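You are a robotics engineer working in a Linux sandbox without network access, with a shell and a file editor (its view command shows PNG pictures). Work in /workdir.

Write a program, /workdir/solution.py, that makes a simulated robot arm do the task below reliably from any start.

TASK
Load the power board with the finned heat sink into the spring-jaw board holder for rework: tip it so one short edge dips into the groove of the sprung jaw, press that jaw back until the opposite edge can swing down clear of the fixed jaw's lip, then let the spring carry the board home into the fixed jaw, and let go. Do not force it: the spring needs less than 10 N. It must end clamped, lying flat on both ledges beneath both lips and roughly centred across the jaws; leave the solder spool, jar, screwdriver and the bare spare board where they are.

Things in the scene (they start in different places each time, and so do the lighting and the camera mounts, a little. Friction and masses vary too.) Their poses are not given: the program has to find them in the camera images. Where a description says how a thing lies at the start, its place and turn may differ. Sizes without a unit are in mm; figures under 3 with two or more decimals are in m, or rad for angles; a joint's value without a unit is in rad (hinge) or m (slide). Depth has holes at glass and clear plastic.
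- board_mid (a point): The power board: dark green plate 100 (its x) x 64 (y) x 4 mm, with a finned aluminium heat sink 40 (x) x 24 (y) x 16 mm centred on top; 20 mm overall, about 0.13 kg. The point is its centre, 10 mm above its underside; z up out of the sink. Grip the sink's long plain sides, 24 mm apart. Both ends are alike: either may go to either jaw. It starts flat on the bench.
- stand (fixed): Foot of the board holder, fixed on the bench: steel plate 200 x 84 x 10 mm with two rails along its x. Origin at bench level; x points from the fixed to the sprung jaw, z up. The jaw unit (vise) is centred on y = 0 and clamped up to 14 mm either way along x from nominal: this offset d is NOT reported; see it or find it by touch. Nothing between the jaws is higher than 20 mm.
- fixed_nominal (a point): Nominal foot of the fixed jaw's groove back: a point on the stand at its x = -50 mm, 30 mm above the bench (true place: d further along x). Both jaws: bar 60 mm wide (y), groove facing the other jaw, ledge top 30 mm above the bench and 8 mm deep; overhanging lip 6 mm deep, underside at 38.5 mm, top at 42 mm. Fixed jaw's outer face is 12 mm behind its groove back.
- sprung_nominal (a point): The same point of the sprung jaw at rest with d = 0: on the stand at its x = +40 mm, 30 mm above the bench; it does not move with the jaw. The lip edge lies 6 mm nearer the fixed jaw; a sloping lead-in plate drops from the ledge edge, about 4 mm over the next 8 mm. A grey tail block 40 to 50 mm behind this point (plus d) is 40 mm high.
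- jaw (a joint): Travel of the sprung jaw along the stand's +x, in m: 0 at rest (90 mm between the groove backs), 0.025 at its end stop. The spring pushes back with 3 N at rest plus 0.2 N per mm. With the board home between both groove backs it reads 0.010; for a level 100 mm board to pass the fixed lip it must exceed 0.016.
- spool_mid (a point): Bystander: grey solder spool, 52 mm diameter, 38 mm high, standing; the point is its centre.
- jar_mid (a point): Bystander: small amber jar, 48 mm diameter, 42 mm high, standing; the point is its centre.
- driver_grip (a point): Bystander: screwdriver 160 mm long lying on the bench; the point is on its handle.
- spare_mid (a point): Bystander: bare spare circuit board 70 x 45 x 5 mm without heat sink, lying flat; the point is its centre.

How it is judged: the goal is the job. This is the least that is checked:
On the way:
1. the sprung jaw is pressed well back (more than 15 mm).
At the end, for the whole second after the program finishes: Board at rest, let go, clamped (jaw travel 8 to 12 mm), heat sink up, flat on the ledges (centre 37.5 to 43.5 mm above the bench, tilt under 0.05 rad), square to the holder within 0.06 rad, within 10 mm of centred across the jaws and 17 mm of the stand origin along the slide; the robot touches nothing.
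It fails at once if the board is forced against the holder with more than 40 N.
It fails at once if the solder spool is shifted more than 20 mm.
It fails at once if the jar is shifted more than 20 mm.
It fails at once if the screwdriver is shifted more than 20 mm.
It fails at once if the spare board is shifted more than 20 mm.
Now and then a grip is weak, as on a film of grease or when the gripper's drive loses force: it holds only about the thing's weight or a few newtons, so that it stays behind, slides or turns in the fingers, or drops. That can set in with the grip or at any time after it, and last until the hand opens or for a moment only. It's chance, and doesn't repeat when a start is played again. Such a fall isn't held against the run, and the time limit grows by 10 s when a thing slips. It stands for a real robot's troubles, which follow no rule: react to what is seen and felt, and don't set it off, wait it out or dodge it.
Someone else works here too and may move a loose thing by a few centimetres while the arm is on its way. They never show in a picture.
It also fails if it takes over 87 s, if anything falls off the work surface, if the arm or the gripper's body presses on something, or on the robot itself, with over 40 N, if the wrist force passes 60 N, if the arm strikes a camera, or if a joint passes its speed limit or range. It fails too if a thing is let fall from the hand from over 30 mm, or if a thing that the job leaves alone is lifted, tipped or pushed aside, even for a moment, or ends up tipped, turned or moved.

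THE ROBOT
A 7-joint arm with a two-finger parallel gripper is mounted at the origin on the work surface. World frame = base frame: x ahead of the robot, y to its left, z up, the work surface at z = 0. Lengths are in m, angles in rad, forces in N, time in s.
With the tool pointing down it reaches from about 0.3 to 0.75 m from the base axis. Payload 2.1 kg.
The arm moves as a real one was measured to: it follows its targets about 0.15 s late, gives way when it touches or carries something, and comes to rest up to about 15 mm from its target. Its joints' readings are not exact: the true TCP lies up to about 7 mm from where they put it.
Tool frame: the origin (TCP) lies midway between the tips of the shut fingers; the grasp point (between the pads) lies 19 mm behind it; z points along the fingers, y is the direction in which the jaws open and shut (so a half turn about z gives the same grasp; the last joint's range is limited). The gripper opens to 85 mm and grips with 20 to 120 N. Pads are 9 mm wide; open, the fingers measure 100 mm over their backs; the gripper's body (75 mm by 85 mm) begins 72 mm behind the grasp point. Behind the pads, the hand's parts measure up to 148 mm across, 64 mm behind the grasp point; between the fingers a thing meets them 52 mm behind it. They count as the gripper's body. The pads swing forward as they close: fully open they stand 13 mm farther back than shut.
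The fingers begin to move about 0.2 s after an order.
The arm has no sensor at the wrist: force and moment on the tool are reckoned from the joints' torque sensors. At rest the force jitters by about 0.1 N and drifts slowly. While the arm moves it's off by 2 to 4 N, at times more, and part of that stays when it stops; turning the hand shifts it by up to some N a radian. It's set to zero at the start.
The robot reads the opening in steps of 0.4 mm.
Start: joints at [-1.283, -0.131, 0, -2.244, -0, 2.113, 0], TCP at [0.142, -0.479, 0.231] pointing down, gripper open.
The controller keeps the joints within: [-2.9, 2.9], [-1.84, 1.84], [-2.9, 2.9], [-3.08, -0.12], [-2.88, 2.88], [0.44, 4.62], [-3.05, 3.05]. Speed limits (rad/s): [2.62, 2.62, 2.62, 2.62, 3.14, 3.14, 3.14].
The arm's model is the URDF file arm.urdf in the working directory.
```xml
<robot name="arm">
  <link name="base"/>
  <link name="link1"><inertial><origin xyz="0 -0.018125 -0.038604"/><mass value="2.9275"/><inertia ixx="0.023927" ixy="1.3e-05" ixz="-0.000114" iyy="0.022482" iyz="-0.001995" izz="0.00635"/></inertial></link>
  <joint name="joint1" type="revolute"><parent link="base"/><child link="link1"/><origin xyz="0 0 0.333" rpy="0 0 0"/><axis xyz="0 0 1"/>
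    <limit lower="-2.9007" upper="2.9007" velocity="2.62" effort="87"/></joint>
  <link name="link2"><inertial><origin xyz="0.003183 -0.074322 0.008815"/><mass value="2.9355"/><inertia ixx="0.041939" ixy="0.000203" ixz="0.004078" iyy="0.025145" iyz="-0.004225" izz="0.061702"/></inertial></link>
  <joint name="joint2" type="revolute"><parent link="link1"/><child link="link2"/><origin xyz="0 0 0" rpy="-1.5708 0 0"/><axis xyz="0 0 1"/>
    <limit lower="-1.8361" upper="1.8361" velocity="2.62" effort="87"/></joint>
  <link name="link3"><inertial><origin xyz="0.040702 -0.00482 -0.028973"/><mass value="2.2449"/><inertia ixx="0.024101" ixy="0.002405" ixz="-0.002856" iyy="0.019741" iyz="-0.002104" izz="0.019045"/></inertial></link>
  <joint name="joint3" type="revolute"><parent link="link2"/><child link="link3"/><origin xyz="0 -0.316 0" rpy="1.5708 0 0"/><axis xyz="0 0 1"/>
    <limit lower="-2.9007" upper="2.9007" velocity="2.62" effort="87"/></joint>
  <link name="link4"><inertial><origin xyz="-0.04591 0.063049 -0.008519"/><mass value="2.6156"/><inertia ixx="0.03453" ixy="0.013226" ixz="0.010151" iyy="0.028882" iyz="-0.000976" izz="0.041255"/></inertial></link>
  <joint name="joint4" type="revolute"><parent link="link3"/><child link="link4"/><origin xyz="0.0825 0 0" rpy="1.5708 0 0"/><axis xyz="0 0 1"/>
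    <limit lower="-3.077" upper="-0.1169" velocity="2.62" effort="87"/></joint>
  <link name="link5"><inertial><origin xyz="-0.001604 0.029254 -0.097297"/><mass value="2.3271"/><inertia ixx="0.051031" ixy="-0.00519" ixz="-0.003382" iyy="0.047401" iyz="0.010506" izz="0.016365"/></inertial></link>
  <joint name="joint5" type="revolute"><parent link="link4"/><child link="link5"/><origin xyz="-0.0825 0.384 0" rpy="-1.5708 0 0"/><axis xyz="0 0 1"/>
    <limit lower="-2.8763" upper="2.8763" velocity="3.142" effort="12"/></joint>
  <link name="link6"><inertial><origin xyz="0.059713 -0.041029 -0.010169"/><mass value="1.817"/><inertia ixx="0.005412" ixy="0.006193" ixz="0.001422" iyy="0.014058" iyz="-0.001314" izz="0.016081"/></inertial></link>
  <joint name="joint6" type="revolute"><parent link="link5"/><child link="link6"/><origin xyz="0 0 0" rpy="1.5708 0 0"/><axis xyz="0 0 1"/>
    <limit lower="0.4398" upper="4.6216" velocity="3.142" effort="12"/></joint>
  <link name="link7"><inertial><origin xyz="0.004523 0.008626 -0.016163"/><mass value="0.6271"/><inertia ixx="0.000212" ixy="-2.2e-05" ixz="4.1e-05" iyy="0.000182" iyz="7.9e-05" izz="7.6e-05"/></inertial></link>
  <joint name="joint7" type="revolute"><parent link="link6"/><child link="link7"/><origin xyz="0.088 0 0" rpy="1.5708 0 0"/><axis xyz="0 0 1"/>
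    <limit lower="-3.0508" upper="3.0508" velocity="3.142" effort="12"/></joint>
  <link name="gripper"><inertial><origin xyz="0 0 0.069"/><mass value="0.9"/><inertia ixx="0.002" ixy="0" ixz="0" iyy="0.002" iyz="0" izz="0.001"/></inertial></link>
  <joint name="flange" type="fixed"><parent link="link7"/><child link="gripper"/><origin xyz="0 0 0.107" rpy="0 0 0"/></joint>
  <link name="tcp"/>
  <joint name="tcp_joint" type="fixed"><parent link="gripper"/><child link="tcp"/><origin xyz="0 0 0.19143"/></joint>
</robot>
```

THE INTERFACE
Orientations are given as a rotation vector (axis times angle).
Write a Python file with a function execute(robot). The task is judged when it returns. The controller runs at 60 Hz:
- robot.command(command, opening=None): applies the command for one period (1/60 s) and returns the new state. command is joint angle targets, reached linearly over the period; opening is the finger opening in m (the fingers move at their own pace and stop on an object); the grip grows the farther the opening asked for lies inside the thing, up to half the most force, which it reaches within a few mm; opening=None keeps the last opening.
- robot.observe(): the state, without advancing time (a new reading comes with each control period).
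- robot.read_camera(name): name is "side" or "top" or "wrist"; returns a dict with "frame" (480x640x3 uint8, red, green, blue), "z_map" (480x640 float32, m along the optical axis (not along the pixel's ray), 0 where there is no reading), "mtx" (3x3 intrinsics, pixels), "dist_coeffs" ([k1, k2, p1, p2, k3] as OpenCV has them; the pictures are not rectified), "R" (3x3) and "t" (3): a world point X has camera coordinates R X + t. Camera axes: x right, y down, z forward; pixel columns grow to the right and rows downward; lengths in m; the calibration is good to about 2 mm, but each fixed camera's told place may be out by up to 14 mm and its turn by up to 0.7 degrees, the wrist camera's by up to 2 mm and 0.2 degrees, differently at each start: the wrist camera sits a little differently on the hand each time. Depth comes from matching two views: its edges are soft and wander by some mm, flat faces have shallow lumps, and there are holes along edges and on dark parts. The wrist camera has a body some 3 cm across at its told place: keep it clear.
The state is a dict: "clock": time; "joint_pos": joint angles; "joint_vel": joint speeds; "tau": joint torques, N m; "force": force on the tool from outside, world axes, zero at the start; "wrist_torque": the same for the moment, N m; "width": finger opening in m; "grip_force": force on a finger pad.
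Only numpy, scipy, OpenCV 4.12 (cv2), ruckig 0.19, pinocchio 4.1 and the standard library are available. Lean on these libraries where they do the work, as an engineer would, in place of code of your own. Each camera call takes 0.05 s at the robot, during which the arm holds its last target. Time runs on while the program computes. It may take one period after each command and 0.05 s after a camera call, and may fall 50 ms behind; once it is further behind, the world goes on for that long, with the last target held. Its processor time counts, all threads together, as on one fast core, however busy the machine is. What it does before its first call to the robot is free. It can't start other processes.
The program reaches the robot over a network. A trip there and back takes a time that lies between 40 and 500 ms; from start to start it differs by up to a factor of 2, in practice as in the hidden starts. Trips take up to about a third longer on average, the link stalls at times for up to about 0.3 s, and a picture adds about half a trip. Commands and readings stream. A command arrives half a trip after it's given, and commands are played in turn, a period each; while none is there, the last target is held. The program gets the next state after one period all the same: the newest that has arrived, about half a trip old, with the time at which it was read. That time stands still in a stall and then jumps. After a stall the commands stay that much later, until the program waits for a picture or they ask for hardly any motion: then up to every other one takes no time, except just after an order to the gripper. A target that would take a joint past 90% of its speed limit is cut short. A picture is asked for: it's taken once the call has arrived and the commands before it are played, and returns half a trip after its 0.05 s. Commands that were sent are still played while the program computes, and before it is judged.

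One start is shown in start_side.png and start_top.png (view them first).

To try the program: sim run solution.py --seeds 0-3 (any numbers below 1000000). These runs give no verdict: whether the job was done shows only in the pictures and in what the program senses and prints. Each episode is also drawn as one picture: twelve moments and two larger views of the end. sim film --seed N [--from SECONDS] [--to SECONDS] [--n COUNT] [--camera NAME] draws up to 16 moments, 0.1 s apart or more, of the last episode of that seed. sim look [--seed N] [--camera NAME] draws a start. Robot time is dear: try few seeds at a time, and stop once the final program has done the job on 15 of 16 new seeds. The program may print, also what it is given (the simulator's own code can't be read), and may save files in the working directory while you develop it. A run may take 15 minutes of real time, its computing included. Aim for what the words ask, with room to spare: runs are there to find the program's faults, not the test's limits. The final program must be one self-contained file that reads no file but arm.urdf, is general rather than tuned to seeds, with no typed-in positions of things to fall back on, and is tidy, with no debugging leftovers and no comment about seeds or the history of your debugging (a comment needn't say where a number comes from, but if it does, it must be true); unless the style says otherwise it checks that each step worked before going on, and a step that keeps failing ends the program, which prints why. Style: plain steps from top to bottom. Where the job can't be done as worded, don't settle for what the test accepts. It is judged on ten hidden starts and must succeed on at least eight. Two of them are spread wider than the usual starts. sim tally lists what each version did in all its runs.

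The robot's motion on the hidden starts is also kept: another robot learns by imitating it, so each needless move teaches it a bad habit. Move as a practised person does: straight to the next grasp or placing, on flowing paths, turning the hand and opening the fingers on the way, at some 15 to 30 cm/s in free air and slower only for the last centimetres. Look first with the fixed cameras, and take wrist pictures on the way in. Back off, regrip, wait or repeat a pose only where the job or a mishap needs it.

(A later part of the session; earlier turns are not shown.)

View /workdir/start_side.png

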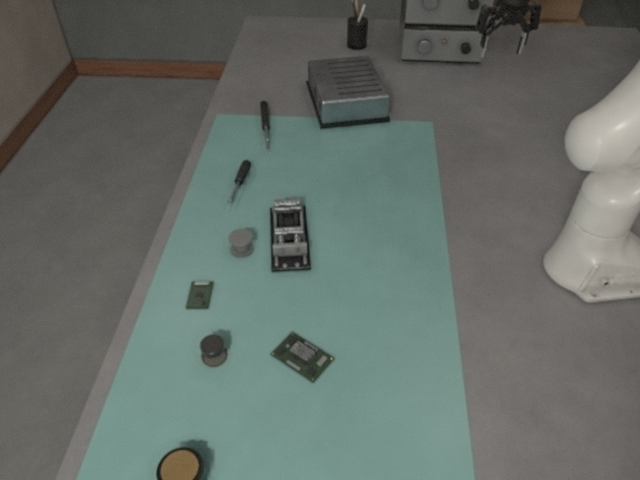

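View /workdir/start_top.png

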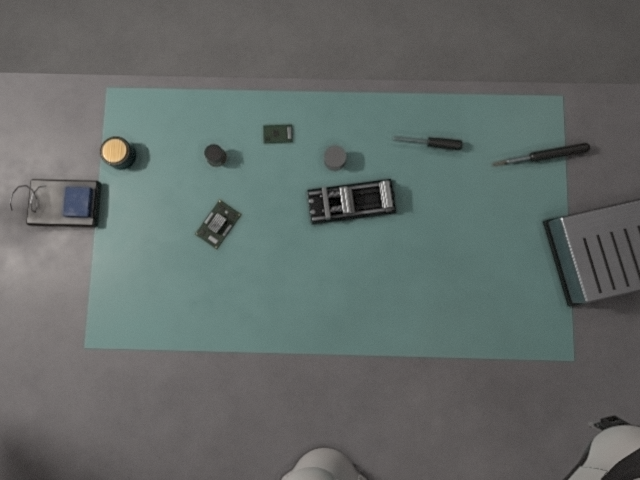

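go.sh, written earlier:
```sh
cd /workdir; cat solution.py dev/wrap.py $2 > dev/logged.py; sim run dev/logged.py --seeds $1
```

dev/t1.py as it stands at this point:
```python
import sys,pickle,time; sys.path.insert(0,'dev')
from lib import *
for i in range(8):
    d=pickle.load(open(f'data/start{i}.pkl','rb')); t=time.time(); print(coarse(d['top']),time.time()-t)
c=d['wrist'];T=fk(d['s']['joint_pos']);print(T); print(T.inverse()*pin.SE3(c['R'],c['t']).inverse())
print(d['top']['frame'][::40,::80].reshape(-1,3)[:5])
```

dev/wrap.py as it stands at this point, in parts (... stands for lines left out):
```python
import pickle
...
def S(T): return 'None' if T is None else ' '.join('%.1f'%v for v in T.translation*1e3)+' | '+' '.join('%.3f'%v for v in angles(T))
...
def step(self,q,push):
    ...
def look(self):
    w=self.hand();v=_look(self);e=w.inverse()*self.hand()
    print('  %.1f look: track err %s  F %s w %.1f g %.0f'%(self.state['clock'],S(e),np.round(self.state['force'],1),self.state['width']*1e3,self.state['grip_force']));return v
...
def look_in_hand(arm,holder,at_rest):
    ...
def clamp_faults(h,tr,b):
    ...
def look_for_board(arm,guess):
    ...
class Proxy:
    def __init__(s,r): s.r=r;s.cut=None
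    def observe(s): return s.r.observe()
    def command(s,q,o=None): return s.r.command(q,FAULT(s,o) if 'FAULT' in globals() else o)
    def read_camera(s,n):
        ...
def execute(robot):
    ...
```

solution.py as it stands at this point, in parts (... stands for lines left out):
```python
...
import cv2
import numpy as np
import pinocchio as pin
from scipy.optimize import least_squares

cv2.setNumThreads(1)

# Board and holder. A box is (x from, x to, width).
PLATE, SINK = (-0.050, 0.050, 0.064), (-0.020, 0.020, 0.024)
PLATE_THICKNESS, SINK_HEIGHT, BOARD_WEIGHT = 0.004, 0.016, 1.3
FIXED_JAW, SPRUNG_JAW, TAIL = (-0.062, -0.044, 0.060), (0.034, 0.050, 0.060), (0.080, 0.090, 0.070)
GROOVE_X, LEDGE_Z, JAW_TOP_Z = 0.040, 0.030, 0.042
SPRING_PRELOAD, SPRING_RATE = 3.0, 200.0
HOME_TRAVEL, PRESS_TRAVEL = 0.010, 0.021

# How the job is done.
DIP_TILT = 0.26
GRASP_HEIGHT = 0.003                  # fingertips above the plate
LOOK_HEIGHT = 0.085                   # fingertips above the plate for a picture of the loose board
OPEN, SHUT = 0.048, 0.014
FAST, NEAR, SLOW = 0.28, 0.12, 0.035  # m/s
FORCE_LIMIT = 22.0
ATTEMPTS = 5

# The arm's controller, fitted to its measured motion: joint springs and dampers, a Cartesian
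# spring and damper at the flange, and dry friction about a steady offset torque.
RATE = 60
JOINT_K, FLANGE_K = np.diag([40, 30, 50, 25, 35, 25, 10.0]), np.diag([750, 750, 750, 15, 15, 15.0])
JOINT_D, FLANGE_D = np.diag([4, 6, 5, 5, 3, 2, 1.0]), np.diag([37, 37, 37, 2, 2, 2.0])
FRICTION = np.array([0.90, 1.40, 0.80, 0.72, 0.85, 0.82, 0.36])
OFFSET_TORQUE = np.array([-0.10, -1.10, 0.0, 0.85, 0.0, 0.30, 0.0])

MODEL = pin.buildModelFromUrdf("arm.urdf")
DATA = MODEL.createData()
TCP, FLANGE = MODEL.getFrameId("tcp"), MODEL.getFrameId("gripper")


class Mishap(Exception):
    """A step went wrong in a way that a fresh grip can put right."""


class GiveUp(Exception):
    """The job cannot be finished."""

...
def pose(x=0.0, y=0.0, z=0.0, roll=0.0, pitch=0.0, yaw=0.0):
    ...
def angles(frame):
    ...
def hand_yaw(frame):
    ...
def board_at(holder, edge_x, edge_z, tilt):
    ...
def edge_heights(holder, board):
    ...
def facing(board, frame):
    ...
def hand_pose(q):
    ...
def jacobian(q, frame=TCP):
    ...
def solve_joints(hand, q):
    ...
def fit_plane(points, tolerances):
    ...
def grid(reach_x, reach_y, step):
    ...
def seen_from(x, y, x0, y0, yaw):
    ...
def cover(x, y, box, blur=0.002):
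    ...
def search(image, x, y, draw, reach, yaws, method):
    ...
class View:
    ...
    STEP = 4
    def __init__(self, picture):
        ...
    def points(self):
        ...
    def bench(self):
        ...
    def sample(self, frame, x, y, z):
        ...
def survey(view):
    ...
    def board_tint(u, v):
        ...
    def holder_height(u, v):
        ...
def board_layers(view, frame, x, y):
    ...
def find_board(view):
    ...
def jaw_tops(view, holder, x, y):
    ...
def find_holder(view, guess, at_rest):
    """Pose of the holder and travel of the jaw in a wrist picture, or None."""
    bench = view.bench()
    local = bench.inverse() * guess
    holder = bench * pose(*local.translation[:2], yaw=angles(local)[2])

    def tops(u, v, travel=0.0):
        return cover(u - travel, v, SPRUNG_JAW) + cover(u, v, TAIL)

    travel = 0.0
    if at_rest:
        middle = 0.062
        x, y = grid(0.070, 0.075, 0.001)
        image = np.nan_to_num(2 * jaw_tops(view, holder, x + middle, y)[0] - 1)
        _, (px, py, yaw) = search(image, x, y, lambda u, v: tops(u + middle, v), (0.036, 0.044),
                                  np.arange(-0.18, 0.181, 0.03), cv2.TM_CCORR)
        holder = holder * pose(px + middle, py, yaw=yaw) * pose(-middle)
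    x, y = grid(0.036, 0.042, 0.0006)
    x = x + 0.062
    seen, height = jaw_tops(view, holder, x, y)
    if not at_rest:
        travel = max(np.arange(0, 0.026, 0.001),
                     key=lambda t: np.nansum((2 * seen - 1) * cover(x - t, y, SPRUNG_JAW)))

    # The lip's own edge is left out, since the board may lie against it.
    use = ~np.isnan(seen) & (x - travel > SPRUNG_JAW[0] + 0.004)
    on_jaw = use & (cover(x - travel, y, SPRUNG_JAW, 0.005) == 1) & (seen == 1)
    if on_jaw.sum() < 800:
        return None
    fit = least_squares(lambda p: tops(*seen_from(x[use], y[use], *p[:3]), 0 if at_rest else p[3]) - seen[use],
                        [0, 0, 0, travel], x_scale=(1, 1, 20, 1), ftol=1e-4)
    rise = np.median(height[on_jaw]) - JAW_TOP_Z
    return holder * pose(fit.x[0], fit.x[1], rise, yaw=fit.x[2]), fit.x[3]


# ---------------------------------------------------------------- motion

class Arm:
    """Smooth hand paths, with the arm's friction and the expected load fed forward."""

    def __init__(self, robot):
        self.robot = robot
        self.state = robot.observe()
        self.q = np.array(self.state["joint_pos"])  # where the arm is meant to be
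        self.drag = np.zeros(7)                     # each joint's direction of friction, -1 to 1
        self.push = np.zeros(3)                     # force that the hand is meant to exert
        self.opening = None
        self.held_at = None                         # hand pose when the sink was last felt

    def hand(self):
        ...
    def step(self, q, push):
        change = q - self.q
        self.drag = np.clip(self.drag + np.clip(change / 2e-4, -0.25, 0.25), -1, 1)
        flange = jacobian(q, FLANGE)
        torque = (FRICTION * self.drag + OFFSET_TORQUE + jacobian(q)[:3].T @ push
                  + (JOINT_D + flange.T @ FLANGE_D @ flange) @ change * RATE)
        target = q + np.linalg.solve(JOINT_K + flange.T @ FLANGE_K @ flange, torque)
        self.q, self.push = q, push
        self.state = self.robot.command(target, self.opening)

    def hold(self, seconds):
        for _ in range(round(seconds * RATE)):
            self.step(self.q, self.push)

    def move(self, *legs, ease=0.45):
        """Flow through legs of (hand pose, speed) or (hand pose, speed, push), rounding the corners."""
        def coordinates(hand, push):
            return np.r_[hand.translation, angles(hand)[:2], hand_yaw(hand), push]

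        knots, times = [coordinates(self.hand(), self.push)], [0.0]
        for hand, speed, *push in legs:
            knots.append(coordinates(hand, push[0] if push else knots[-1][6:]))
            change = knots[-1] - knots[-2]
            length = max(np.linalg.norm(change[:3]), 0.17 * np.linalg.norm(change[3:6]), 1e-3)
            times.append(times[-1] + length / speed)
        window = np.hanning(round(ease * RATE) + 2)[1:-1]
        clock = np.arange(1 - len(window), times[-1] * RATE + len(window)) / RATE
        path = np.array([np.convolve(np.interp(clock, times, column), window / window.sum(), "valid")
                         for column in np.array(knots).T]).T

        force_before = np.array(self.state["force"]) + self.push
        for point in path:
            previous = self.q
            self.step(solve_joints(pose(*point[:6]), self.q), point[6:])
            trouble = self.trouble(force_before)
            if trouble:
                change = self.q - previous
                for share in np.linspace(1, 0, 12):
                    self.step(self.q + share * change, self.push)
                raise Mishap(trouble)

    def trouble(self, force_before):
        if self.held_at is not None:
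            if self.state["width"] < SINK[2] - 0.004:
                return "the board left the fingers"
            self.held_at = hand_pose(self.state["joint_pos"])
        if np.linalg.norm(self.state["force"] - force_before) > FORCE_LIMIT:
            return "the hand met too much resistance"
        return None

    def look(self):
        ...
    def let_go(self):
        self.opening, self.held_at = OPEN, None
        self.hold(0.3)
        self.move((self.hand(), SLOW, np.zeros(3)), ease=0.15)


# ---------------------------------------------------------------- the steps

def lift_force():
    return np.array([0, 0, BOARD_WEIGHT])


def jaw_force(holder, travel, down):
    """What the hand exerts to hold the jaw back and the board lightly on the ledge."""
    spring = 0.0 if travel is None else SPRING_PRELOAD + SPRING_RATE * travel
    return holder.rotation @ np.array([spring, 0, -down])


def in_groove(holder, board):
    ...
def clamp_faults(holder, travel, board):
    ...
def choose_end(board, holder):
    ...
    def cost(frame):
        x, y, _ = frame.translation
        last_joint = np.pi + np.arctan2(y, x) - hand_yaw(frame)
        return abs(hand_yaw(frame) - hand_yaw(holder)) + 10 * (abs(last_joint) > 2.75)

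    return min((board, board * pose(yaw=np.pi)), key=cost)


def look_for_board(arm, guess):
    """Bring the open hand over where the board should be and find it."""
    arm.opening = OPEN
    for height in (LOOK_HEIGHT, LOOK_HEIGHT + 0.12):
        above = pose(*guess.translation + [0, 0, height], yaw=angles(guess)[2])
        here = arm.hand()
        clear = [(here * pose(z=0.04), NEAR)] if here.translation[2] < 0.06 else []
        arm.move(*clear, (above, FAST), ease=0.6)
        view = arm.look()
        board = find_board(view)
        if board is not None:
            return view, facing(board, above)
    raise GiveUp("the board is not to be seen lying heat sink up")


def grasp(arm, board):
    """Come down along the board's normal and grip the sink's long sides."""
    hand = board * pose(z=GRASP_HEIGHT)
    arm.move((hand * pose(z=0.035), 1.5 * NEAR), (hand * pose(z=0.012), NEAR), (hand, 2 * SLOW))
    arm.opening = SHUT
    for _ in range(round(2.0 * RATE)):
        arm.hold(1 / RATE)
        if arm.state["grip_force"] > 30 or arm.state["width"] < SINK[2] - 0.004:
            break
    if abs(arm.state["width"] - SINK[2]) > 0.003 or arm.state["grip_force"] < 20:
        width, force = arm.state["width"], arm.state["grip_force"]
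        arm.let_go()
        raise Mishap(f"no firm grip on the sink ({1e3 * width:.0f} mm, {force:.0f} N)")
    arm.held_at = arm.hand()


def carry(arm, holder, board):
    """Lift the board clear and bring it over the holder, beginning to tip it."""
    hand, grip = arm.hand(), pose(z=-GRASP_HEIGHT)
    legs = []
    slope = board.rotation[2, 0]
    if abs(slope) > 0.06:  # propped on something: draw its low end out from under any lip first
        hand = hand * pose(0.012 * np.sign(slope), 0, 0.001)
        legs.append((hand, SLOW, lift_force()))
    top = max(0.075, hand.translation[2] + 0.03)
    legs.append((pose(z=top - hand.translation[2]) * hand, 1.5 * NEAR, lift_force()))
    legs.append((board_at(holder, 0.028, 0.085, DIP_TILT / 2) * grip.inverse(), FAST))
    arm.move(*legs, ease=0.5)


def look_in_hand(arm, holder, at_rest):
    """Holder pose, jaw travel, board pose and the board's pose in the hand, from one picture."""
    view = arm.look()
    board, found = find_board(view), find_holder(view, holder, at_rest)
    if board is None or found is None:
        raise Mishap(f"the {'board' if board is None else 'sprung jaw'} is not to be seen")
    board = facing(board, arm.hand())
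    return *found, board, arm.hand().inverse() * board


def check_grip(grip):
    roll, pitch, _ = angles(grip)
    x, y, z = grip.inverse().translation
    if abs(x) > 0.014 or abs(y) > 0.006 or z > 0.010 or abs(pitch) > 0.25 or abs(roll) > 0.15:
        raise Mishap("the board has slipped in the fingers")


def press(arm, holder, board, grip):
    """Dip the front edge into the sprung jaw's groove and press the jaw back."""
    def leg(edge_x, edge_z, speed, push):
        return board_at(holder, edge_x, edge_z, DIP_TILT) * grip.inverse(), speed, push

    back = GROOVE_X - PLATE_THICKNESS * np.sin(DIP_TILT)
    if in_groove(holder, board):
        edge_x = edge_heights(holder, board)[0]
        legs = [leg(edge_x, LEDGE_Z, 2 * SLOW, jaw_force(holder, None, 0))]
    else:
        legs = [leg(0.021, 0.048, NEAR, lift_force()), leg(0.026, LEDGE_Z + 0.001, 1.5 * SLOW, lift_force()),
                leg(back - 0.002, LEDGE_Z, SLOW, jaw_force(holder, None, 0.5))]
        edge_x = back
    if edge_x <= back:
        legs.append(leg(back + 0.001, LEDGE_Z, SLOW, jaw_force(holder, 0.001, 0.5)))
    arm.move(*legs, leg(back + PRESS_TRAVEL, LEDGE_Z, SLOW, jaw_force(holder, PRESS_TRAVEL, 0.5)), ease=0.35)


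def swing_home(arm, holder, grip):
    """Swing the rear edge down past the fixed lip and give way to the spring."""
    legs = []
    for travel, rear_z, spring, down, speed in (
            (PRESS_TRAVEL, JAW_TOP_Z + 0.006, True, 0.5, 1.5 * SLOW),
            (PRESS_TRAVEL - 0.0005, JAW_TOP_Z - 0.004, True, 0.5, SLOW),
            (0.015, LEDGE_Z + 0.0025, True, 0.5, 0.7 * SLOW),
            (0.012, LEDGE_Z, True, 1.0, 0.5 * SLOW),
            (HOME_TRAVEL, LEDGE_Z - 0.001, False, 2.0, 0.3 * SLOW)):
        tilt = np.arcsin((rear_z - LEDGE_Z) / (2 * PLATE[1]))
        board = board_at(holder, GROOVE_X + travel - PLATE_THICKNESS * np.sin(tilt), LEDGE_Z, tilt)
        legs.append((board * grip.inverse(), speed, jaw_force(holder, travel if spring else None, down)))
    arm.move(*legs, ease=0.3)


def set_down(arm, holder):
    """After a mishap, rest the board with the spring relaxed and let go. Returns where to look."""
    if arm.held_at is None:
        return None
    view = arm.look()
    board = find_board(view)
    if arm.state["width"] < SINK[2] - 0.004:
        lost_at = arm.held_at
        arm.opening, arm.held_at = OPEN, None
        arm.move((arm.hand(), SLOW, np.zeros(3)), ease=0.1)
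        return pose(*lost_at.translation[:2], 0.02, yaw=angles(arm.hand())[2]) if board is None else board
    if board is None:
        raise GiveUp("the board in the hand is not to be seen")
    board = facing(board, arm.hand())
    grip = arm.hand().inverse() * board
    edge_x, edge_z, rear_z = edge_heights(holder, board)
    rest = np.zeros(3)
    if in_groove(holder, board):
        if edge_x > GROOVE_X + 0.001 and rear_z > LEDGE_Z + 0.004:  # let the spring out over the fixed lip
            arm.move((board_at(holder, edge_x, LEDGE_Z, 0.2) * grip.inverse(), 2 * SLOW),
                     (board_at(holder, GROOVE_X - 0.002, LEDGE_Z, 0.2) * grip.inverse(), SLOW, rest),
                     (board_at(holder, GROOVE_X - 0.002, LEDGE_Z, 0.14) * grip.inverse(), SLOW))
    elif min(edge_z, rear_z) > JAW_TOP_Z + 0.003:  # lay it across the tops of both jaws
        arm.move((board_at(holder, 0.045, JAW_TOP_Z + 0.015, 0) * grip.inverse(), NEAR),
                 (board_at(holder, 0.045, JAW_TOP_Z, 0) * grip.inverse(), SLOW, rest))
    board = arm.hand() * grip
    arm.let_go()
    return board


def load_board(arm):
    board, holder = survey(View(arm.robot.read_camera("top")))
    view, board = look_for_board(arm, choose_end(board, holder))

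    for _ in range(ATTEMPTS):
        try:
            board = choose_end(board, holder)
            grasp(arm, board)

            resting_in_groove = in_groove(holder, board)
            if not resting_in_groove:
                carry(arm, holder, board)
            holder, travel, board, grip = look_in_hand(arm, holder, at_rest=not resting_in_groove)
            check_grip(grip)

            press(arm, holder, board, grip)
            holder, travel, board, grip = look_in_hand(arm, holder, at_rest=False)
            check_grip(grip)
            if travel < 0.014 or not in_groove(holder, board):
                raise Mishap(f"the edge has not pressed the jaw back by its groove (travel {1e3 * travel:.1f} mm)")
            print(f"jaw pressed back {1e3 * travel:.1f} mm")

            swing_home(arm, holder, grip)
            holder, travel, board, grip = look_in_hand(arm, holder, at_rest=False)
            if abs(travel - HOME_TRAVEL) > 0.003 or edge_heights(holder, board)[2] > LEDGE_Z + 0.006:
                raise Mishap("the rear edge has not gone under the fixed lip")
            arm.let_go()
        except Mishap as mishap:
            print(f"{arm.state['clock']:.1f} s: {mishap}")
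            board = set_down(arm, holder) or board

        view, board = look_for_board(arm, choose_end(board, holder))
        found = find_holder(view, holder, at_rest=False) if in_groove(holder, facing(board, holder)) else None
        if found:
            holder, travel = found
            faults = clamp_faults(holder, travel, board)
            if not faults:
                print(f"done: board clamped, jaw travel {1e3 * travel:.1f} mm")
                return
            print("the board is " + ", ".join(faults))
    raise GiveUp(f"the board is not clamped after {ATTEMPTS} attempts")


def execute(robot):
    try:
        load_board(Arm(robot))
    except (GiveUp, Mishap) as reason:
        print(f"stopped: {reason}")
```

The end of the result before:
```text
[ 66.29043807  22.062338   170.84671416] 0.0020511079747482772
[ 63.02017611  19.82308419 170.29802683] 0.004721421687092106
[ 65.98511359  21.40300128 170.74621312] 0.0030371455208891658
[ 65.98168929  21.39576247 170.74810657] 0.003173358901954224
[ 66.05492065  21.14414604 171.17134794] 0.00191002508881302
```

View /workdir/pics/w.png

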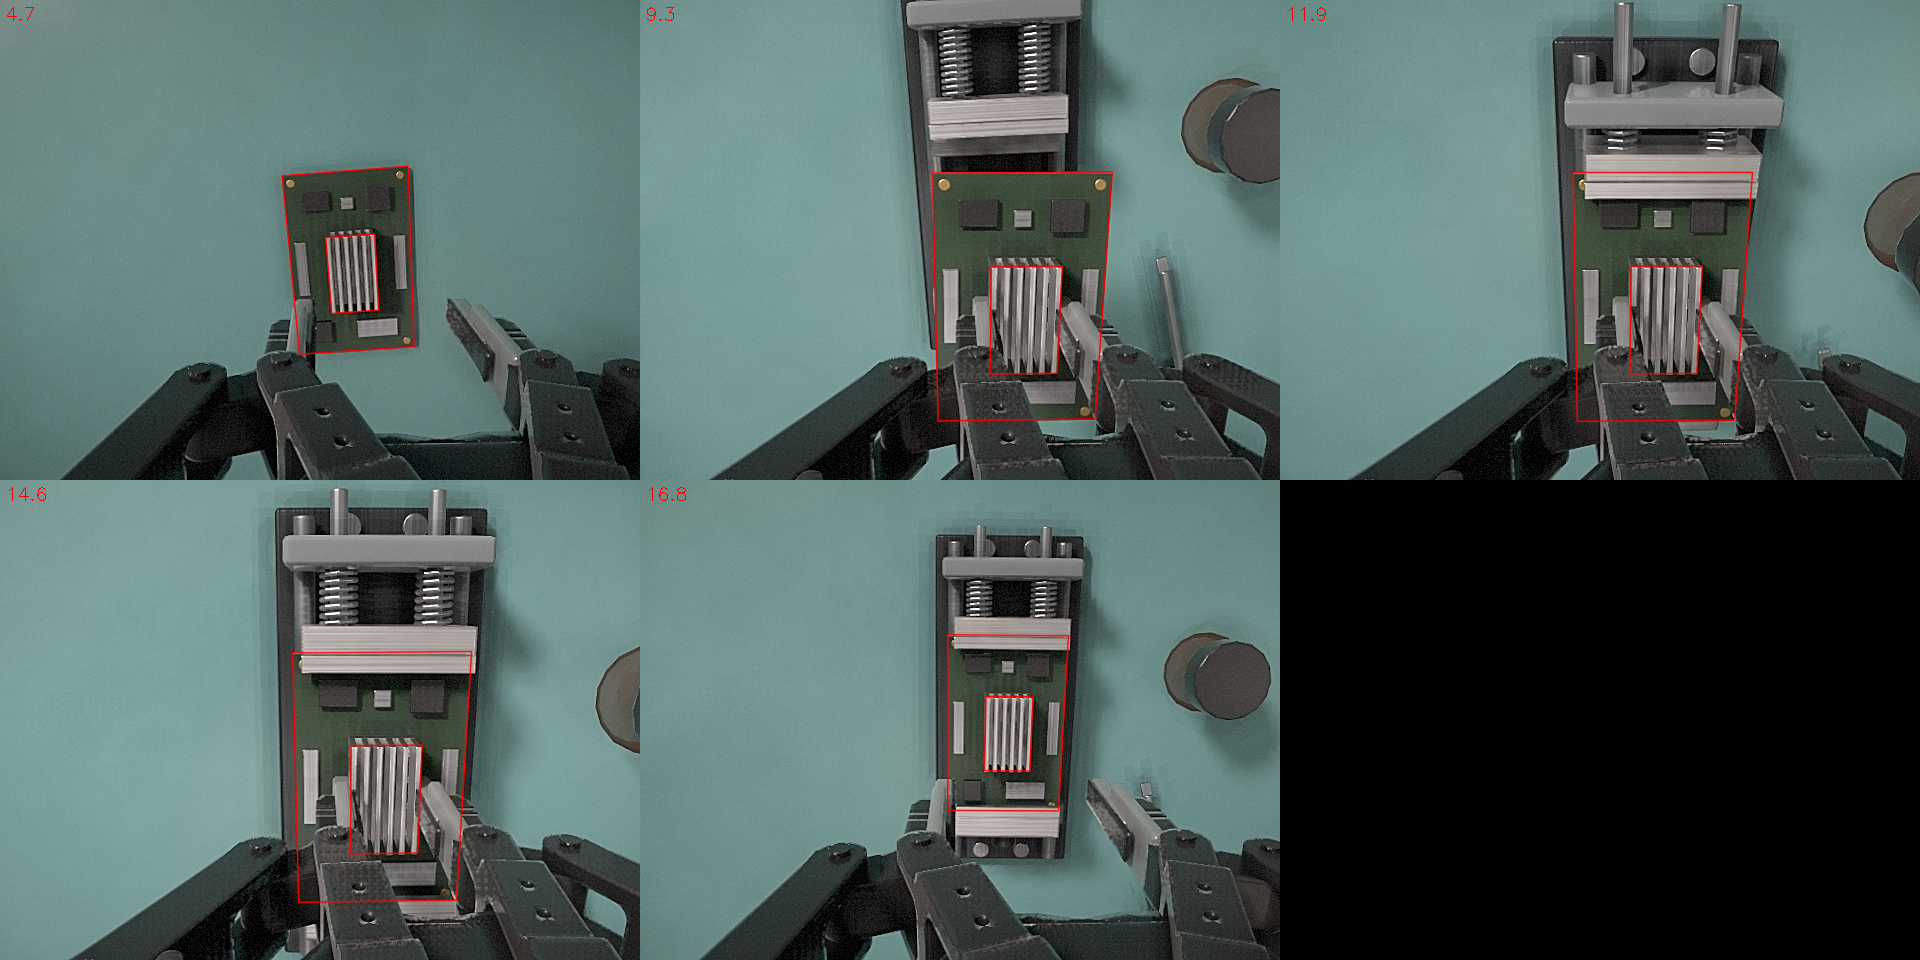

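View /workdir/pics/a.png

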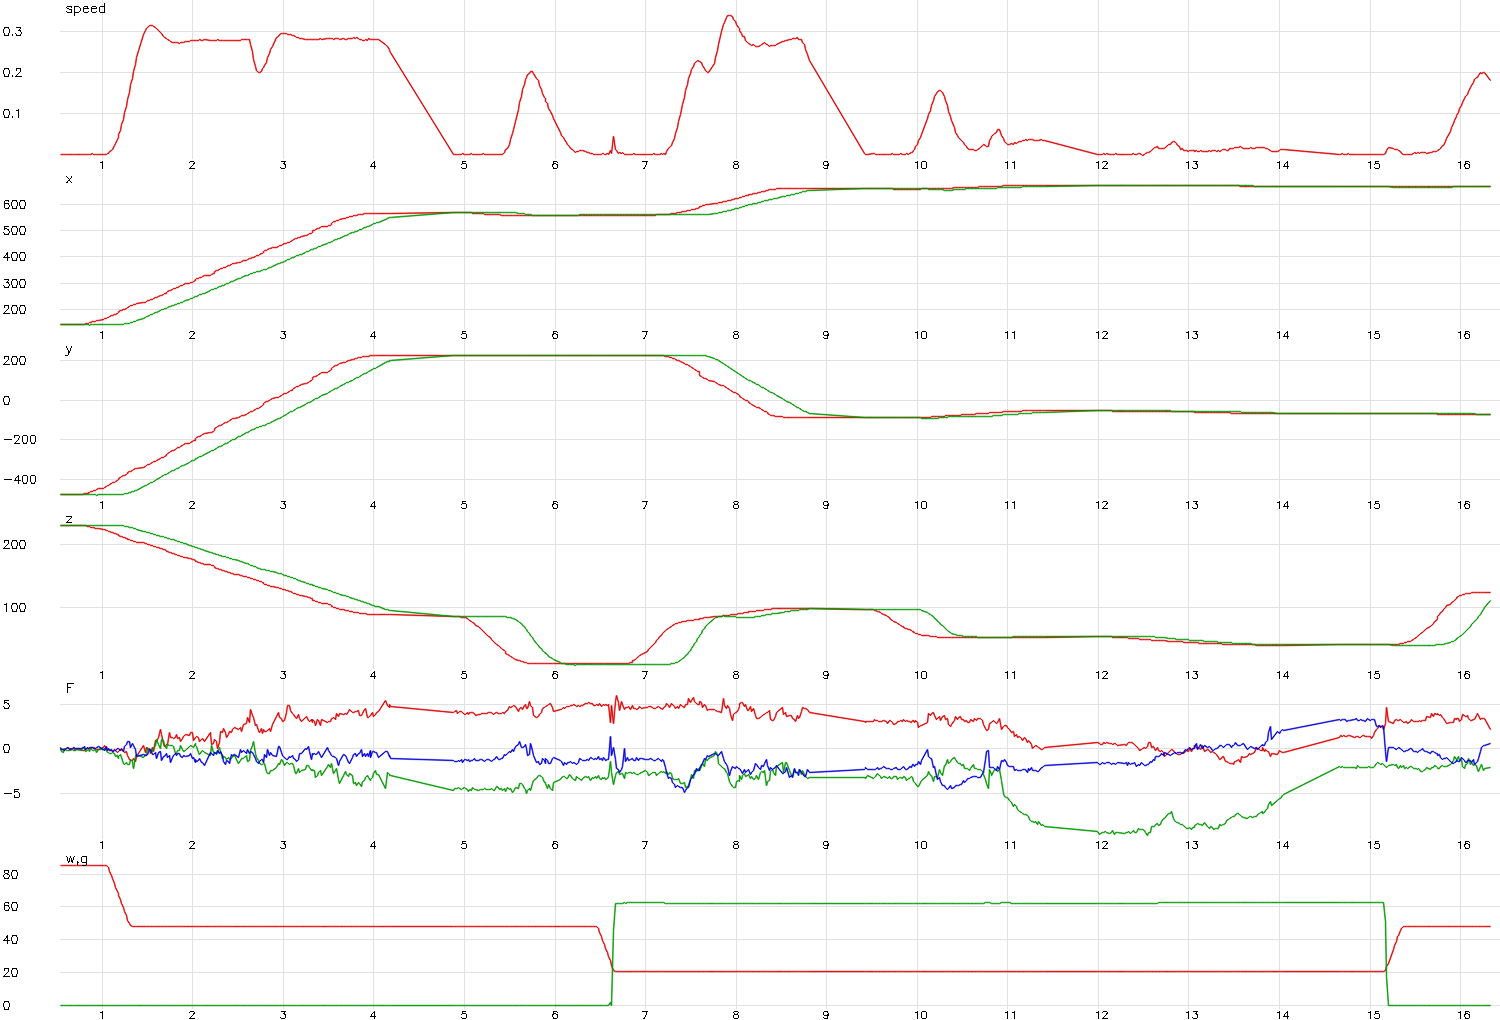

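```bash
cd /workdir; python3 - <<'E'
import sys,pickle; sys.path.insert(0,'.')
from solution import *
for i in range(3):
    d=pickle.load(open(f'data/start{i}.pkl','rb'));T=hand_pose(d['s']['joint_pos']).inverse()*View(d['wrist']).camera;print(T.translation,angles(T))
s=open('solution.py').read()
def rep(a,b):
    global s
    assert s.count(a)==1,a
    s=s.replace(a,b)
rep("OPEN, SHUT = 0.048, 0.014\n","OPEN, SHUT = 0.048, 0.010\nSINK_READS = (0.017, 0.027)           # finger opening on the sink; the pads give a little\nFIRM_GRIP = 20.0\n")
rep('''class Arm:
''','''class Arm:
''')
rep('''        self.drag = np.zeros(7) ''','''        self.speed = np.zeros(7)
        self.drag = np.zeros(7) ''')
rep('''        change = q - self.q
        self.drag = np.clip(self.drag + np.clip(change / 2e-4, -0.25, 0.25), -1, 1)
''','''        speed = (q - self.q) * RATE
        self.drag = np.clip(self.drag + np.clip(speed / 0.012, -0.25, 0.25), -1, 1)
''')
rep('''@ change * RATE)
''','''@ speed
                  + pin.crba(MODEL, DATA, q) @ (speed - self.speed) * RATE)
''')
rep("self.q, self.push = q, push","self.q, self.speed, self.push = q, speed, push")
rep('''    def move(self, *legs, ease=0.45):
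        """Flow through legs of (hand pose, speed) or (hand pose, speed, push), rounding the corners."""
''','''    def move(self, *legs, ease=0.45, closing=False):
        """Flow through legs of (hand pose, speed) or (hand pose, speed, push), rounding the corners."""
''')
rep('''        for point in path:
            previous = self.q
''','''        for index, point in enumerate(path):
            if closing and len(path) - index < FINGER_DELAY * RATE:
                self.opening = SHUT
''')
rep('''                change = self.q - previous
                for share in np.linspace(1, 0, 12):
''','''                change = self.speed / RATE
                for share in 0.5 + 0.5 * np.cos(np.linspace(0, np.pi, 20)):
''')
rep('''            if self.state["width"] < SINK[2] - 0.004:
                return''','''            if self.state["width"] < SINK_READS[0]:
                return''')
rep('''        self.hold(0.3)
''','''        self.hold(FINGER_DELAY)
''')
rep("RATE = 60\n","RATE, FINGER_DELAY = 60, 0.2\n")
a=s.index("def look_for_board");
s=s[:a]+'''def look_for_board(arm, guess):
    """Bring the open hand over where the board should be and find it."""
    arm.opening = OPEN
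    for height in (LOOK_HEIGHT, LOOK_HEIGHT + 0.12):
        above = pose(*guess.translation + [0, 0, height], yaw=angles(guess)[2])
        here = arm.hand()
        clear = [(here * pose(z=0.04), 1.5 * NEAR)] if here.translation[2] < 0.06 else []
        arm.move(*clear, (above, FAST), ease=0.6)
        view = arm.look()
        board = find_board(view)
        if board is not None and board.rotation[2, 2] > 0.75:
            return view, facing(board, above)
    raise GiveUp("the board is not to be seen lying heat sink up")


def grasp(arm, board):
    """Come down along the board's normal and grip the sink's long sides."""
    hand = board * pose(z=GRASP_HEIGHT)
    arm.move((hand * pose(z=0.035), 1.5 * NEAR), (hand * pose(z=0.012), NEAR), (hand, 2 * SLOW), closing=True)
    for _ in range(round(1.5 * RATE)):
        arm.hold(1 / RATE)
        width, force = arm.state["width"], arm.state["grip_force"]
        if SINK_READS[0] < width < SINK_READS[1] and force > 2 * FIRM_GRIP:
            arm.held_at = arm.hand()
            return
        if width < SINK_READS[0]:
            break
    raise Mishap(f"no firm grip on the sink ({1e3 * width:.0f} mm, {force:.0f} N)")


def carry(arm, holder, board):
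    """Lift the board clear and bring it over the holder, beginning to tip it."""
    hand, legs = arm.hand(), []
    slope = board.rotation[2, 0]
    if abs(slope) > 0.06:  # propped on something: draw its low end out from under any lip first
        hand = hand * pose(0.012 * np.sign(slope), 0, 0.001)
        legs.append((hand, SLOW, LIFT))
    legs.append((pose(z=max(0.080 - hand.translation[2], 0.03)) * hand, 1.5 * NEAR, LIFT))
    legs.append((board_at(holder, 0.022, 0.085, DIP_TILT / 2) * pose(z=GRASP_HEIGHT), FAST))
    arm.move(*legs, ease=0.55)


def look_in_hand(arm, holder, at_rest):
    """Holder pose, jaw travel, board pose and the board's pose in the hand, from one picture."""
    view = arm.look()
    found = find_holder(view, holder, at_rest)
    if found is None and at_rest:  # the board may hide the jaw: look from higher and farther back
        arm.move((pin.SE3(np.eye(3), holder.rotation @ [-0.02, 0, 0.05]) * arm.hand(), NEAR))
        view = arm.look()
        found = find_holder(view, holder, at_rest)
    board = find_board(view)
    if board is None or found is None:
        raise Mishap(f"the {'board' if board is None else 'sprung jaw'} is not to be seen")
    return *found, facing(board, arm.hand()), grip_in(view, board)


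def grip_in(view, board):
    """The board's pose in the hand at the moment of a wrist picture."""
    hand = view.camera * CAMERA_MOUNT.inverse()
    return hand.inverse() * facing(board, hand)


def check_grip(arm, grip):
    roll, pitch, _ = angles(grip)
    x, y, z = grip.inverse().translation
    if abs(x) > 0.014 or abs(y) > 0.006 or z > 0.010 or abs(pitch) > 0.25 or abs(roll) > 0.15:
        raise Mishap("the board has slipped in the fingers")
    if arm.state["grip_force"] < FIRM_GRIP:
        raise Mishap("the grip has gone weak")


def press(arm, holder, board, grip):
    """Dip the front edge into the sprung jaw's groove and press the jaw back."""
    engaged = in_groove(holder, board)
    tilt = angles(holder.inverse() * board)[1] + 0.025 if engaged else DIP_TILT
    back = GROOVE_X - PLATE_THICKNESS * np.sin(tilt)

    def leg(edge_x, edge_z, speed, push):
        return board_at(holder, edge_x, edge_z, tilt) * grip.inverse(), speed, push

    if engaged:
        edge_x, legs = edge_heights(holder, board)[0], []
    else:
        edge_x, legs = 0.026, [leg(0.021, 0.048, 1.2 * NEAR, LIFT), leg(0.026, LEDGE_Z + 0.001, 1.5 * SLOW, LIFT)]
    if edge_x < back - 0.002:
        legs.append(leg(back - 0.002, LEDGE_Z, SLOW, jaw_force(holder, None, 0.5)))
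    for travel in (max(edge_x - back, 0) + 0.001, PRESS_TRAVEL):
        legs.append(leg(back + travel, LEDGE_Z, SLOW, jaw_force(holder, travel, 0.5)))
    arm.move(*legs, ease=0.35)


def swing_home(arm, holder, board, grip):
    """Swing the rear edge down past the fixed lip and give way to the spring."""
    mid_groove = LEDGE_Z + 0.0025
    highest = max(edge_heights(holder, board)[2], mid_groove)
    legs = []
    for travel, rear_z, holding_jaw, down, speed in (
            (PRESS_TRAVEL, JAW_TOP_Z + 0.006, True, 0.5, 1.5 * SLOW),
            (PRESS_TRAVEL - 0.0005, JAW_TOP_Z - 0.004, True, 0.5, SLOW),
            (0.015, mid_groove, True, 0.5, 0.7 * SLOW),
            (0.012, LEDGE_Z + 0.0005, True, 1.0, 0.5 * SLOW),
            (HOME_TRAVEL, LEDGE_Z - 0.0005, False, 1.5, 0.3 * SLOW)):
        tilt = np.arcsin((min(rear_z, highest) - LEDGE_Z) / (2 * PLATE[1]))
        target = board_at(holder, GROOVE_X + travel - PLATE_THICKNESS * np.sin(tilt), LEDGE_Z, tilt)
        legs.append((target * grip.inverse(), speed, jaw_force(holder, travel if holding_jaw else None, down)))
    arm.move(*legs, ease=0.3)


def set_down(arm, holder, board):
    """After a mishap, rest the board with the spring relaxed and let go. Returns where it should lie."""
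    held_at, arm.held_at = arm.held_at, None
    if held_at is not None and arm.state["width"] > SINK_READS[0]:
        view = arm.look()
        board = find_board(view)
    if held_at is not None and arm.state["width"] < SINK_READS[0]:
        board = pose(*held_at.translation[:2], 0.03, yaw=angles(held_at)[2])
    elif held_at is not None:
        if board is None:
            raise GiveUp("the board in the hand is not to be seen")
        grip = grip_in(view, board)
        board = arm.hand() * grip
        edge_x, edge_z, rear_z = edge_heights(holder, board)
        rest, stops = np.zeros(3), []
        if in_groove(holder, board) and rear_z > JAW_TOP_Z:  # let the spring out, lower it onto the fixed jaw
            free_x = min(edge_x, GROOVE_X - 0.002)
            stops = [(edge_x, LEDGE_Z, 0.18, 2 * SLOW, arm.push), (free_x, LEDGE_Z, 0.18, SLOW, rest),
                     (free_x, LEDGE_Z, 0.14, SLOW, rest)]
        elif min(edge_z, rear_z) > JAW_TOP_Z + 0.003:  # lay it across the tops of both jaws
            stops = [(0.045, JAW_TOP_Z + 0.015, 0, NEAR, LIFT), (0.045, JAW_TOP_Z, 0, SLOW, rest)]
        if stops:
            arm.move(*[(board_at(holder, x, z, tilt) * grip.inverse(), speed, push)
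                       for x, z, tilt, speed, push in stops])
            board = arm.hand() * grip
    arm.let_go()
    return board


def load_board(arm):
    board, holder = survey(View(arm.robot.read_camera("top")))
    _, board = look_for_board(arm, choose_end(board, holder))
    resting_in_groove = holder_measured = False

    for _ in range(ATTEMPTS):
        try:
            board = choose_end(board, holder)
            grasp(arm, board)

            if not resting_in_groove:
                carry(arm, holder, board)
            holder, travel, board, grip = look_in_hand(arm, holder, at_rest=not resting_in_groove)
            holder_measured = True
            check_grip(arm, grip)

            press(arm, holder, board, grip)
            holder, travel, board, grip = look_in_hand(arm, holder, at_rest=False)
            check_grip(arm, grip)
            if travel < 0.014 or not in_groove(holder, board):
                raise Mishap(f"the edge has not pressed the jaw back by its groove (travel {1e3 * travel:.1f} mm)")
            print(f"jaw pressed back {1e3 * travel:.1f} mm")

            swing_home(arm, holder, board, grip)
            holder, travel, board, grip = look_in_hand(arm, holder, at_rest=False)
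            if abs(travel - HOME_TRAVEL) > 0.003 or edge_heights(holder, board)[2] > LEDGE_Z + 0.006:
                raise Mishap("the rear edge has not gone under the fixed lip")
            arm.let_go()
        except Mishap as mishap:
            print(f"{arm.state['clock']:.1f} s: {mishap}")
            board = set_down(arm, holder, board)

        view, board = look_for_board(arm, choose_end(board, holder))
        resting_in_groove = holder_measured and in_groove(holder, facing(board, holder))
        found = find_holder(view, holder, at_rest=False) if resting_in_groove else None
        if found:
            holder, travel = found
            faults = clamp_faults(holder, travel, board)
            if not faults:
                print(f"done: board clamped, jaw travel {1e3 * travel:.1f} mm")
                return
            print("the board is " + ", ".join(faults))
    raise GiveUp(f"the board is not clamped after {ATTEMPTS} attempts")


def execute(robot):
    try:
        load_board(Arm(robot))
    except (GiveUp, Mishap) as reason:
        print(f"stopped: {reason}")
'''
rep('''def lift_force():
    return np.array([0, 0, BOARD_WEIGHT])


''','')
rep("PLATE_THICKNESS, SINK_HEIGHT, BOARD_WEIGHT = 0.004, 0.016, 1.3\n","PLATE_THICKNESS, SINK_HEIGHT = 0.004, 0.016\nLIFT = np.array([0, 0, 1.3])          # N, to bear the board's weight\n")
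rep('''TCP, FLANGE = MODEL.getFrameId("tcp"), MODEL.getFrameId("gripper")
''','''TCP, FLANGE = MODEL.getFrameId("tcp"), MODEL.getFrameId("gripper")
# The wrist camera's told pose in the hand frame.
CAMERA_MOUNT = pin.SE3(pin.rpy.rpyToMatrix(%.4f, %.4f, %.4f), np.array([%.5f, %.5f, %.5f]))
'''%(*angles(T),*T.translation))
rep('''    # The lip's own edge is left out, since the board may lie against it.
    use = ~np.isnan(seen) & (x - travel > SPRUNG_JAW[0] + 0.004)
''','''    # The lip's own edge is left out when the board may lie against it.
    use = ~np.isnan(seen) & (at_rest | (x - travel > SPRUNG_JAW[0] + 0.004))
''')
rep('''    x, y = grid(0.036, 0.042, 0.0006)
    x = x + 0.062
''','''    x, y = grid(0.036, 0.042, 0.0006)
    x = x + middle
''')
rep('''    travel = 0.0
    if at_rest:
        middle = 0.062
''','''    travel, middle = 0.0, (SPRUNG_JAW[0] + TAIL[1]) / 2
    if at_rest:
''')
open('solution.py','w').write(s)
E
grep -n CAMERA_MOUNT solution.py; python3 -c "
from solution import *
print(pin.crba(MODEL,DATA,np.array([0,.3,0,-2,0,2.3,1.])).round(2))"
sed -i "s/w=self.hand();v=_look(self);/w=self.hand();q0=self.q;v=_look(self);print('       dq',np.round(1e3*(self.q-q0),1),np.round(self.drag).astype(int));/" dev/wrap.py; bash dev/go.sh 2-5
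```

```text
[0.06597013 0.02139594 0.17075179] [ 2.90482445e+00  1.28169858e-03 -1.57084763e+00]
[0.06597172 0.02139496 0.17075734] [ 2.90483050e+00  1.28494545e-03 -1.57085923e+00]
[0.06597454 0.02140298 0.17075387] [ 2.90484395e+00  1.27694614e-03 -1.57087446e+00]
48:CAMERA_MOUNT = pin.SE3(pin.rpy.rpyToMatrix(2.9048, 0.0013, -1.5709), np.array([0.06597, 0.02140, 0.17075]))
495:    hand = view.camera * CAMERA_MOUNT.inverse()
[[ 1.95 -0.01  1.71 -0.02 -0.01 -0.    0.  ]
 [-0.01  2.42 -0.02 -1.2  -0.01 -0.17 -0.  ]
 [ 1.71 -0.02  1.56 -0.01 -0.   -0.    0.  ]
 [-0.02 -1.2  -0.01  1.15  0.02  0.19 -0.  ]
 [-0.01 -0.01 -0.    0.02  0.03  0.    0.  ]
 [-0.   -0.17 -0.    0.19  0.    0.07  0.  ]
 [ 0.   -0.    0.   -0.    0.    0.    0.  ]]
seed 2: ran (20.02 s, 0.57 s of it while the program computed)
  peaks (forces smoothed over 0.04 s; joint_speed as a share of its limit): {'wrist_N': 7.63, 'joint_speed': 0.4}; upsets: ['board was moved 19 mm at 4.1 s']
  printed:
           dq [-5.   0.9  5.5  1.3  0.   2.8  0.6] [ 1  1  0  1  0 -1 -1]
      5.2 look: track err -1.3 -0.4 0.2 | -0.002 0.004 -0.001  F [-0.   1.7 -0. ] w 48.1 g 0
         board vs guess -11.4 15.0 3.9 | 0.008 0.014 0.042
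           dq [ 3.4 -0.3 -2.5  1.  -0.7 -1.9  9.2] [-1  1  0  1 -1 -1  1]
      10.6 look: track err 0.1 -0.1 0.5 | 0.000 0.001 -0.008  F [-0.6 -1.6 -1.8] w 20.6 g 62
         holder shift -0.4 -0.4 3.0 | -0.012 0.005 0.038  travel 0.0  edge [24.1 80.2 92.7] 
         board -24.9 0.2 90.4 | 0.013 0.125 -0.043  grip 1.1 -0.2 -5.1 | 0.001 -0.002 0.000
           dq [ 0.9 -1.3  0.2  0.4 -0.8 -0.1  0.6] [ 1  1  0  1  1 -1  1]
      13.3 look: track err 0.3 -0.6 1.0 | -0.002 0.000 0.001  F [-3.  -8.6  1.3] w 20.6 g 62
         holder shift 2.8 -0.9 0.0 | 0.004 -0.004 0.003  travel 18.8  edge [57.6 30.  57.5] 
         board 10.6 0.4 47.6 | -0.006 0.278 -0.005  grip 1.1 -0.2 -5.0 | 0.001 0.013 -0.001
    jaw pressed back 18.8 mm
           dq [-2.4 -0.6  0.2  0.2 -6.  -3.9  4.8] [-1  1  0 -1  1  1 -1]
      16.1 look: track err -1.8 0.8 0.1 | 0.003 0.003 -0.002  F [-2.3 -1.6  3.2] w 20.6 g 62
         holder shift -3.1 0.8 -0.6 | -0.007 0.004 -0.003  travel 10.5  edge [51.3 30.5 30.3] 
         board 1.3 -0.4 34.4 | 0.009 -0.002 0.008  grip 1.2 -0.4 -5.1 | -0.000 0.017 0.006
           dq [ 1.  -1.   0.   0.4 -0.5 -2.9  2.2] [ 1 -1  0  1 -1 -1  1]
      18.4 look: track err 0.5 0.5 0.5 | 0.002 0.000 -0.001  F [-0.6 -1.4 -0.1] w 48.1 g 0
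         board vs guess -1.5 -0.9 0.7 | 0.000 0.002 -0.007
         FINAL 0.7 0.0 34.7 | 0.009 -0.002 0.003 [50.7 30.8 30.7]
    done: board clamped, jaw travel 9.9 mm
    key 55918
seed 3: ran (20.48 s, 0.61 s of it while the program computed)
  peaks (forces smoothed over 0.04 s; joint_speed as a share of its limit): {'wrist_N': 7.6, 'joint_speed': 0.33}; upsets: ['board was moved 25 mm at 3.6 s']
  printed:
           dq [-5.4  1.6  6.   1.9  0.   2.5  1.2] [ 1  1  0  1  0 -1 -1]
      5.1 look: track err -1.4 -0.6 0.1 | -0.001 0.003 -0.001  F [-2.7 -0.2 -0.8] w 48.1 g 0
         board vs guess 1.2 -24.0 3.6 | 0.010 0.017 0.030
           dq [ 3.   0.7 -2.6  1.3 -0.4 -1.3  4.6] [-1  1  0  1 -1 -1  1]
      10.4 look: track err -0.1 -0.1 0.0 | 0.001 0.001 -0.004  F [-0.1 -0.1 -2.6] w 20.6 g 62
         holder shift -1.4 -3.1 4.0 | -0.005 0.012 0.001  travel 0.0  edge [23.1 79.9 91.8] 
         board -26.0 2.6 89.8 | 0.005 0.119 0.001  grip 0.9 0.1 -4.3 | -0.002 -0.000 0.004
           dq [ 1.4  0.7  0.1  2.2  1.7 -0.4 -1.6] [ 1 -1  0 -1 -1 -1  1]
      13.4 look: track err 0.6 -1.1 0.6 | -0.001 -0.001 0.001  F [ 0.7 -7.5 -1. ] w 20.6 g 62
         holder shift 3.3 -1.6 -0.1 | 0.003 -0.004 -0.001  travel 18.7  edge [57.6 30.  56.3] 
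         board 10.4 0.6 47.0 | -0.003 0.266 -0.003  grip 1.0 0.2 -4.4 | 0.000 0.002 0.000
    jaw pressed back 18.7 mm
           dq [-3.1 -2.1  0.2 -1.6 -7.1 -1.4  2. ] [-1  1  0  1  1 -1 -1]
      16.4 look: track err -2.1 1.5 0.5 | 0.002 0.004 0.001  F [-0.1 -3.1  0.9] w 20.6 g 62
         holder shift -3.4 1.2 -0.2 | -0.006 0.004 -0.005  travel 10.5  edge [51.3 30.5 30.4] 
         board 1.3 -0.0 34.4 | 0.008 -0.001 0.007  grip 1.1 0.1 -4.3 | -0.000 0.007 0.001
           dq [ 1.  -0.8 -0.   0.5 -3.5 -2.   3.9] [ 1 -1  0  1  1 -1 -1]
      18.8 look: track err 0.1 0.2 0.5 | 0.002 0.002 -0.001  F [ 1.4 -1.7 -1.3] w 48.1 g 0
         board vs guess -1.7 -0.0 0.5 | 0.001 0.002 -0.005
         FINAL 1.1 0.4 34.6 | 0.009 0.000 0.002 [51.1 30.6 30.6]
    done: board clamped, jaw travel 10.1 mm
    key 88324
seed 4: ran (18.55 s, 0.55 s of it while the program computed)
  peaks (forces smoothed over 0.04 s; joint_speed as a share of its limit): {'wrist_N': 7.74, 'joint_speed': 0.28}
  printed:
           dq [-4.  -0.9  5.6  0.7  0.  -2.   2.2] [ 1  1  0  1 -1 -1  1]
      5.1 look: track err 0.9 -0.9 0.7 | -0.001 -0.002 -0.001  F [ 3.4 -0.5  0.2] w 48.1 g 0
         board vs guess -7.6 -4.0 1.4 | -0.003 0.018 0.033
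           dq [ 2.2 -0.6 -1.9  0.1  0.3 -0.9  3.2] [-1  1  0  1 -1 -1  1]
      10.4 look: track err 0.2 0.1 0.4 | 0.000 0.001 -0.003  F [ 0.5  3.3 -1.2] w 20.6 g 62
         holder shift 2.6 -8.3 1.8 | -0.010 0.008 0.029  travel 0.0  edge [21.  82.1 94.3] 
         board -28.2 8.4 92.2 | 0.013 0.121 -0.028  grip 1.9 0.0 -4.4 | 0.002 -0.001 0.003
           dq [ 0.7 -2.5 -0.  -2.1 -0.9  1.4  0.3] [ 1  1  0  1  1 -1  1]
      13.2 look: track err 0.2 -0.2 1.1 | -0.002 0.000 0.001  F [-1.  -3.5  1.3] w 20.6 g 62
         holder shift 2.2 -1.2 0.3 | 0.003 -0.003 -0.000  travel 19.2  edge [57.8 30.2 56.9] 
         board 10.6 1.4 47.4 | -0.005 0.270 -0.001  grip 1.6 0.2 -4.5 | 0.003 0.006 0.002
    jaw pressed back 19.2 mm
           dq [-0.8 -1.6  0.2 -1.  -6.1 -5.6  2.4] [-1  1  0 -1  1  1 -1]
      15.9 look: track err -1.5 1.6 0.2 | 0.005 0.005 0.001  F [-0.6  1.8  2.4] w 20.6 g 63
    15.9 s: the board is not to be seen
           dq [-0.1  0.  -0.  -0.  -0.   0.  -0. ] [-1  1  0 -1  1  1 -1]
      17.0 look: track err -0.0 0.0 -0.0 | 0.000 0.000 -0.000  F [-0.4  2.2  3.1] w 20.6 g 63
    stopped: the board in the hand is not to be seen
    key 93355
seed 5: ran (20.95 s, 0.57 s of it while the program computed)
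  peaks (forces smoothed over 0.04 s; joint_speed as a share of its limit): {'wrist_N': 7.68, 'joint_speed': 0.35}
  printed:
           dq [-5.7  2.1  7.   2.   0.   1.5  2.3] [ 1  1  0  1  0 -1 -1]
      5.2 look: track err -0.5 -1.1 -0.1 | -0.001 0.001 -0.001  F [-0.5 -3.8  0.9] w 48.1 g 0
         board vs guess -3.0 -3.1 1.1 | 0.003 0.018 0.097
           dq [ 3.4  0.8 -2.8  2.2  0.1 -1.8  3.5] [-1  1  0  1 -1 -1  1]
      11.0 look: track err 0.0 -0.4 0.3 | 0.001 0.001 -0.003  F [ 2.3  1.4 -1.8] w 20.6 g 62
         holder shift 3.8 -8.9 1.4 | -0.008 0.009 0.056  travel 0.0  edge [19.8 82.4 94. ] 
         board -29.3 9.0 92.2 | 0.010 0.116 -0.060  grip 2.0 -0.3 -4.7 | 0.001 -0.006 -0.002
           dq [ 1.2 -0.3  0.3  1.6 -0.3 -2.9  3.1] [ 1 -1  0 -1  1 -1  1]
      13.9 look: track err 0.3 -0.3 0.7 | 0.001 0.001 -0.002  F [ 0.7 -6.9 -0.4] w 20.6 g 62
         holder shift 2.9 -1.2 -0.0 | 0.003 -0.004 -0.001  travel 18.9  edge [57.2 30.1 56.9] 
         board 10.1 1.1 47.3 | -0.006 0.272 -0.001  grip 1.8 -0.3 -4.7 | -0.002 0.001 -0.002
    jaw pressed back 18.9 mm
           dq [-3.2 -3.5  0.2 -2.6 -6.8 -3.5  5.4] [-1  1  0  1  1 -1 -1]
      16.9 look: track err -2.1 2.0 0.7 | 0.003 0.003 -0.003  F [ 0.6 -2.3  1.3] w 20.6 g 62
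         holder shift -3.0 0.9 0.2 | -0.006 0.005 -0.002  travel 10.4  edge [51.1 30.4 30.2] 
         board 1.1 1.0 34.3 | 0.011 -0.002 0.001  grip 2.2 -0.1 -4.7 | -0.000 0.005 -0.000
           dq [ 0.9 -1.1  0.   0.3 -2.7 -2.4  0.5] [ 1 -1  0  1  1 -1  0]
      19.3 look: track err 0.2 0.3 0.6 | 0.001 0.002 0.002  F [ 1.7 -0.9  0.3] w 48.1 g 0
         board vs guess -1.4 -0.5 0.5 | 0.002 -0.000 -0.003
         FINAL 0.7 0.6 34.9 | 0.013 -0.004 0.006 [50.7 31.1 30.7]
    done: board clamped, jaw travel 9.9 mm
    key 54581
seed 2 drawn, picture: /workdir/pics/film_17_2.png
seed 3 drawn, picture: /workdir/pics/film_17_3.png
seed 4 drawn, picture: /workdir/pics/film_17_4.png
seed 5 drawn, picture: /workdir/pics/film_17_5.png
4 run
```

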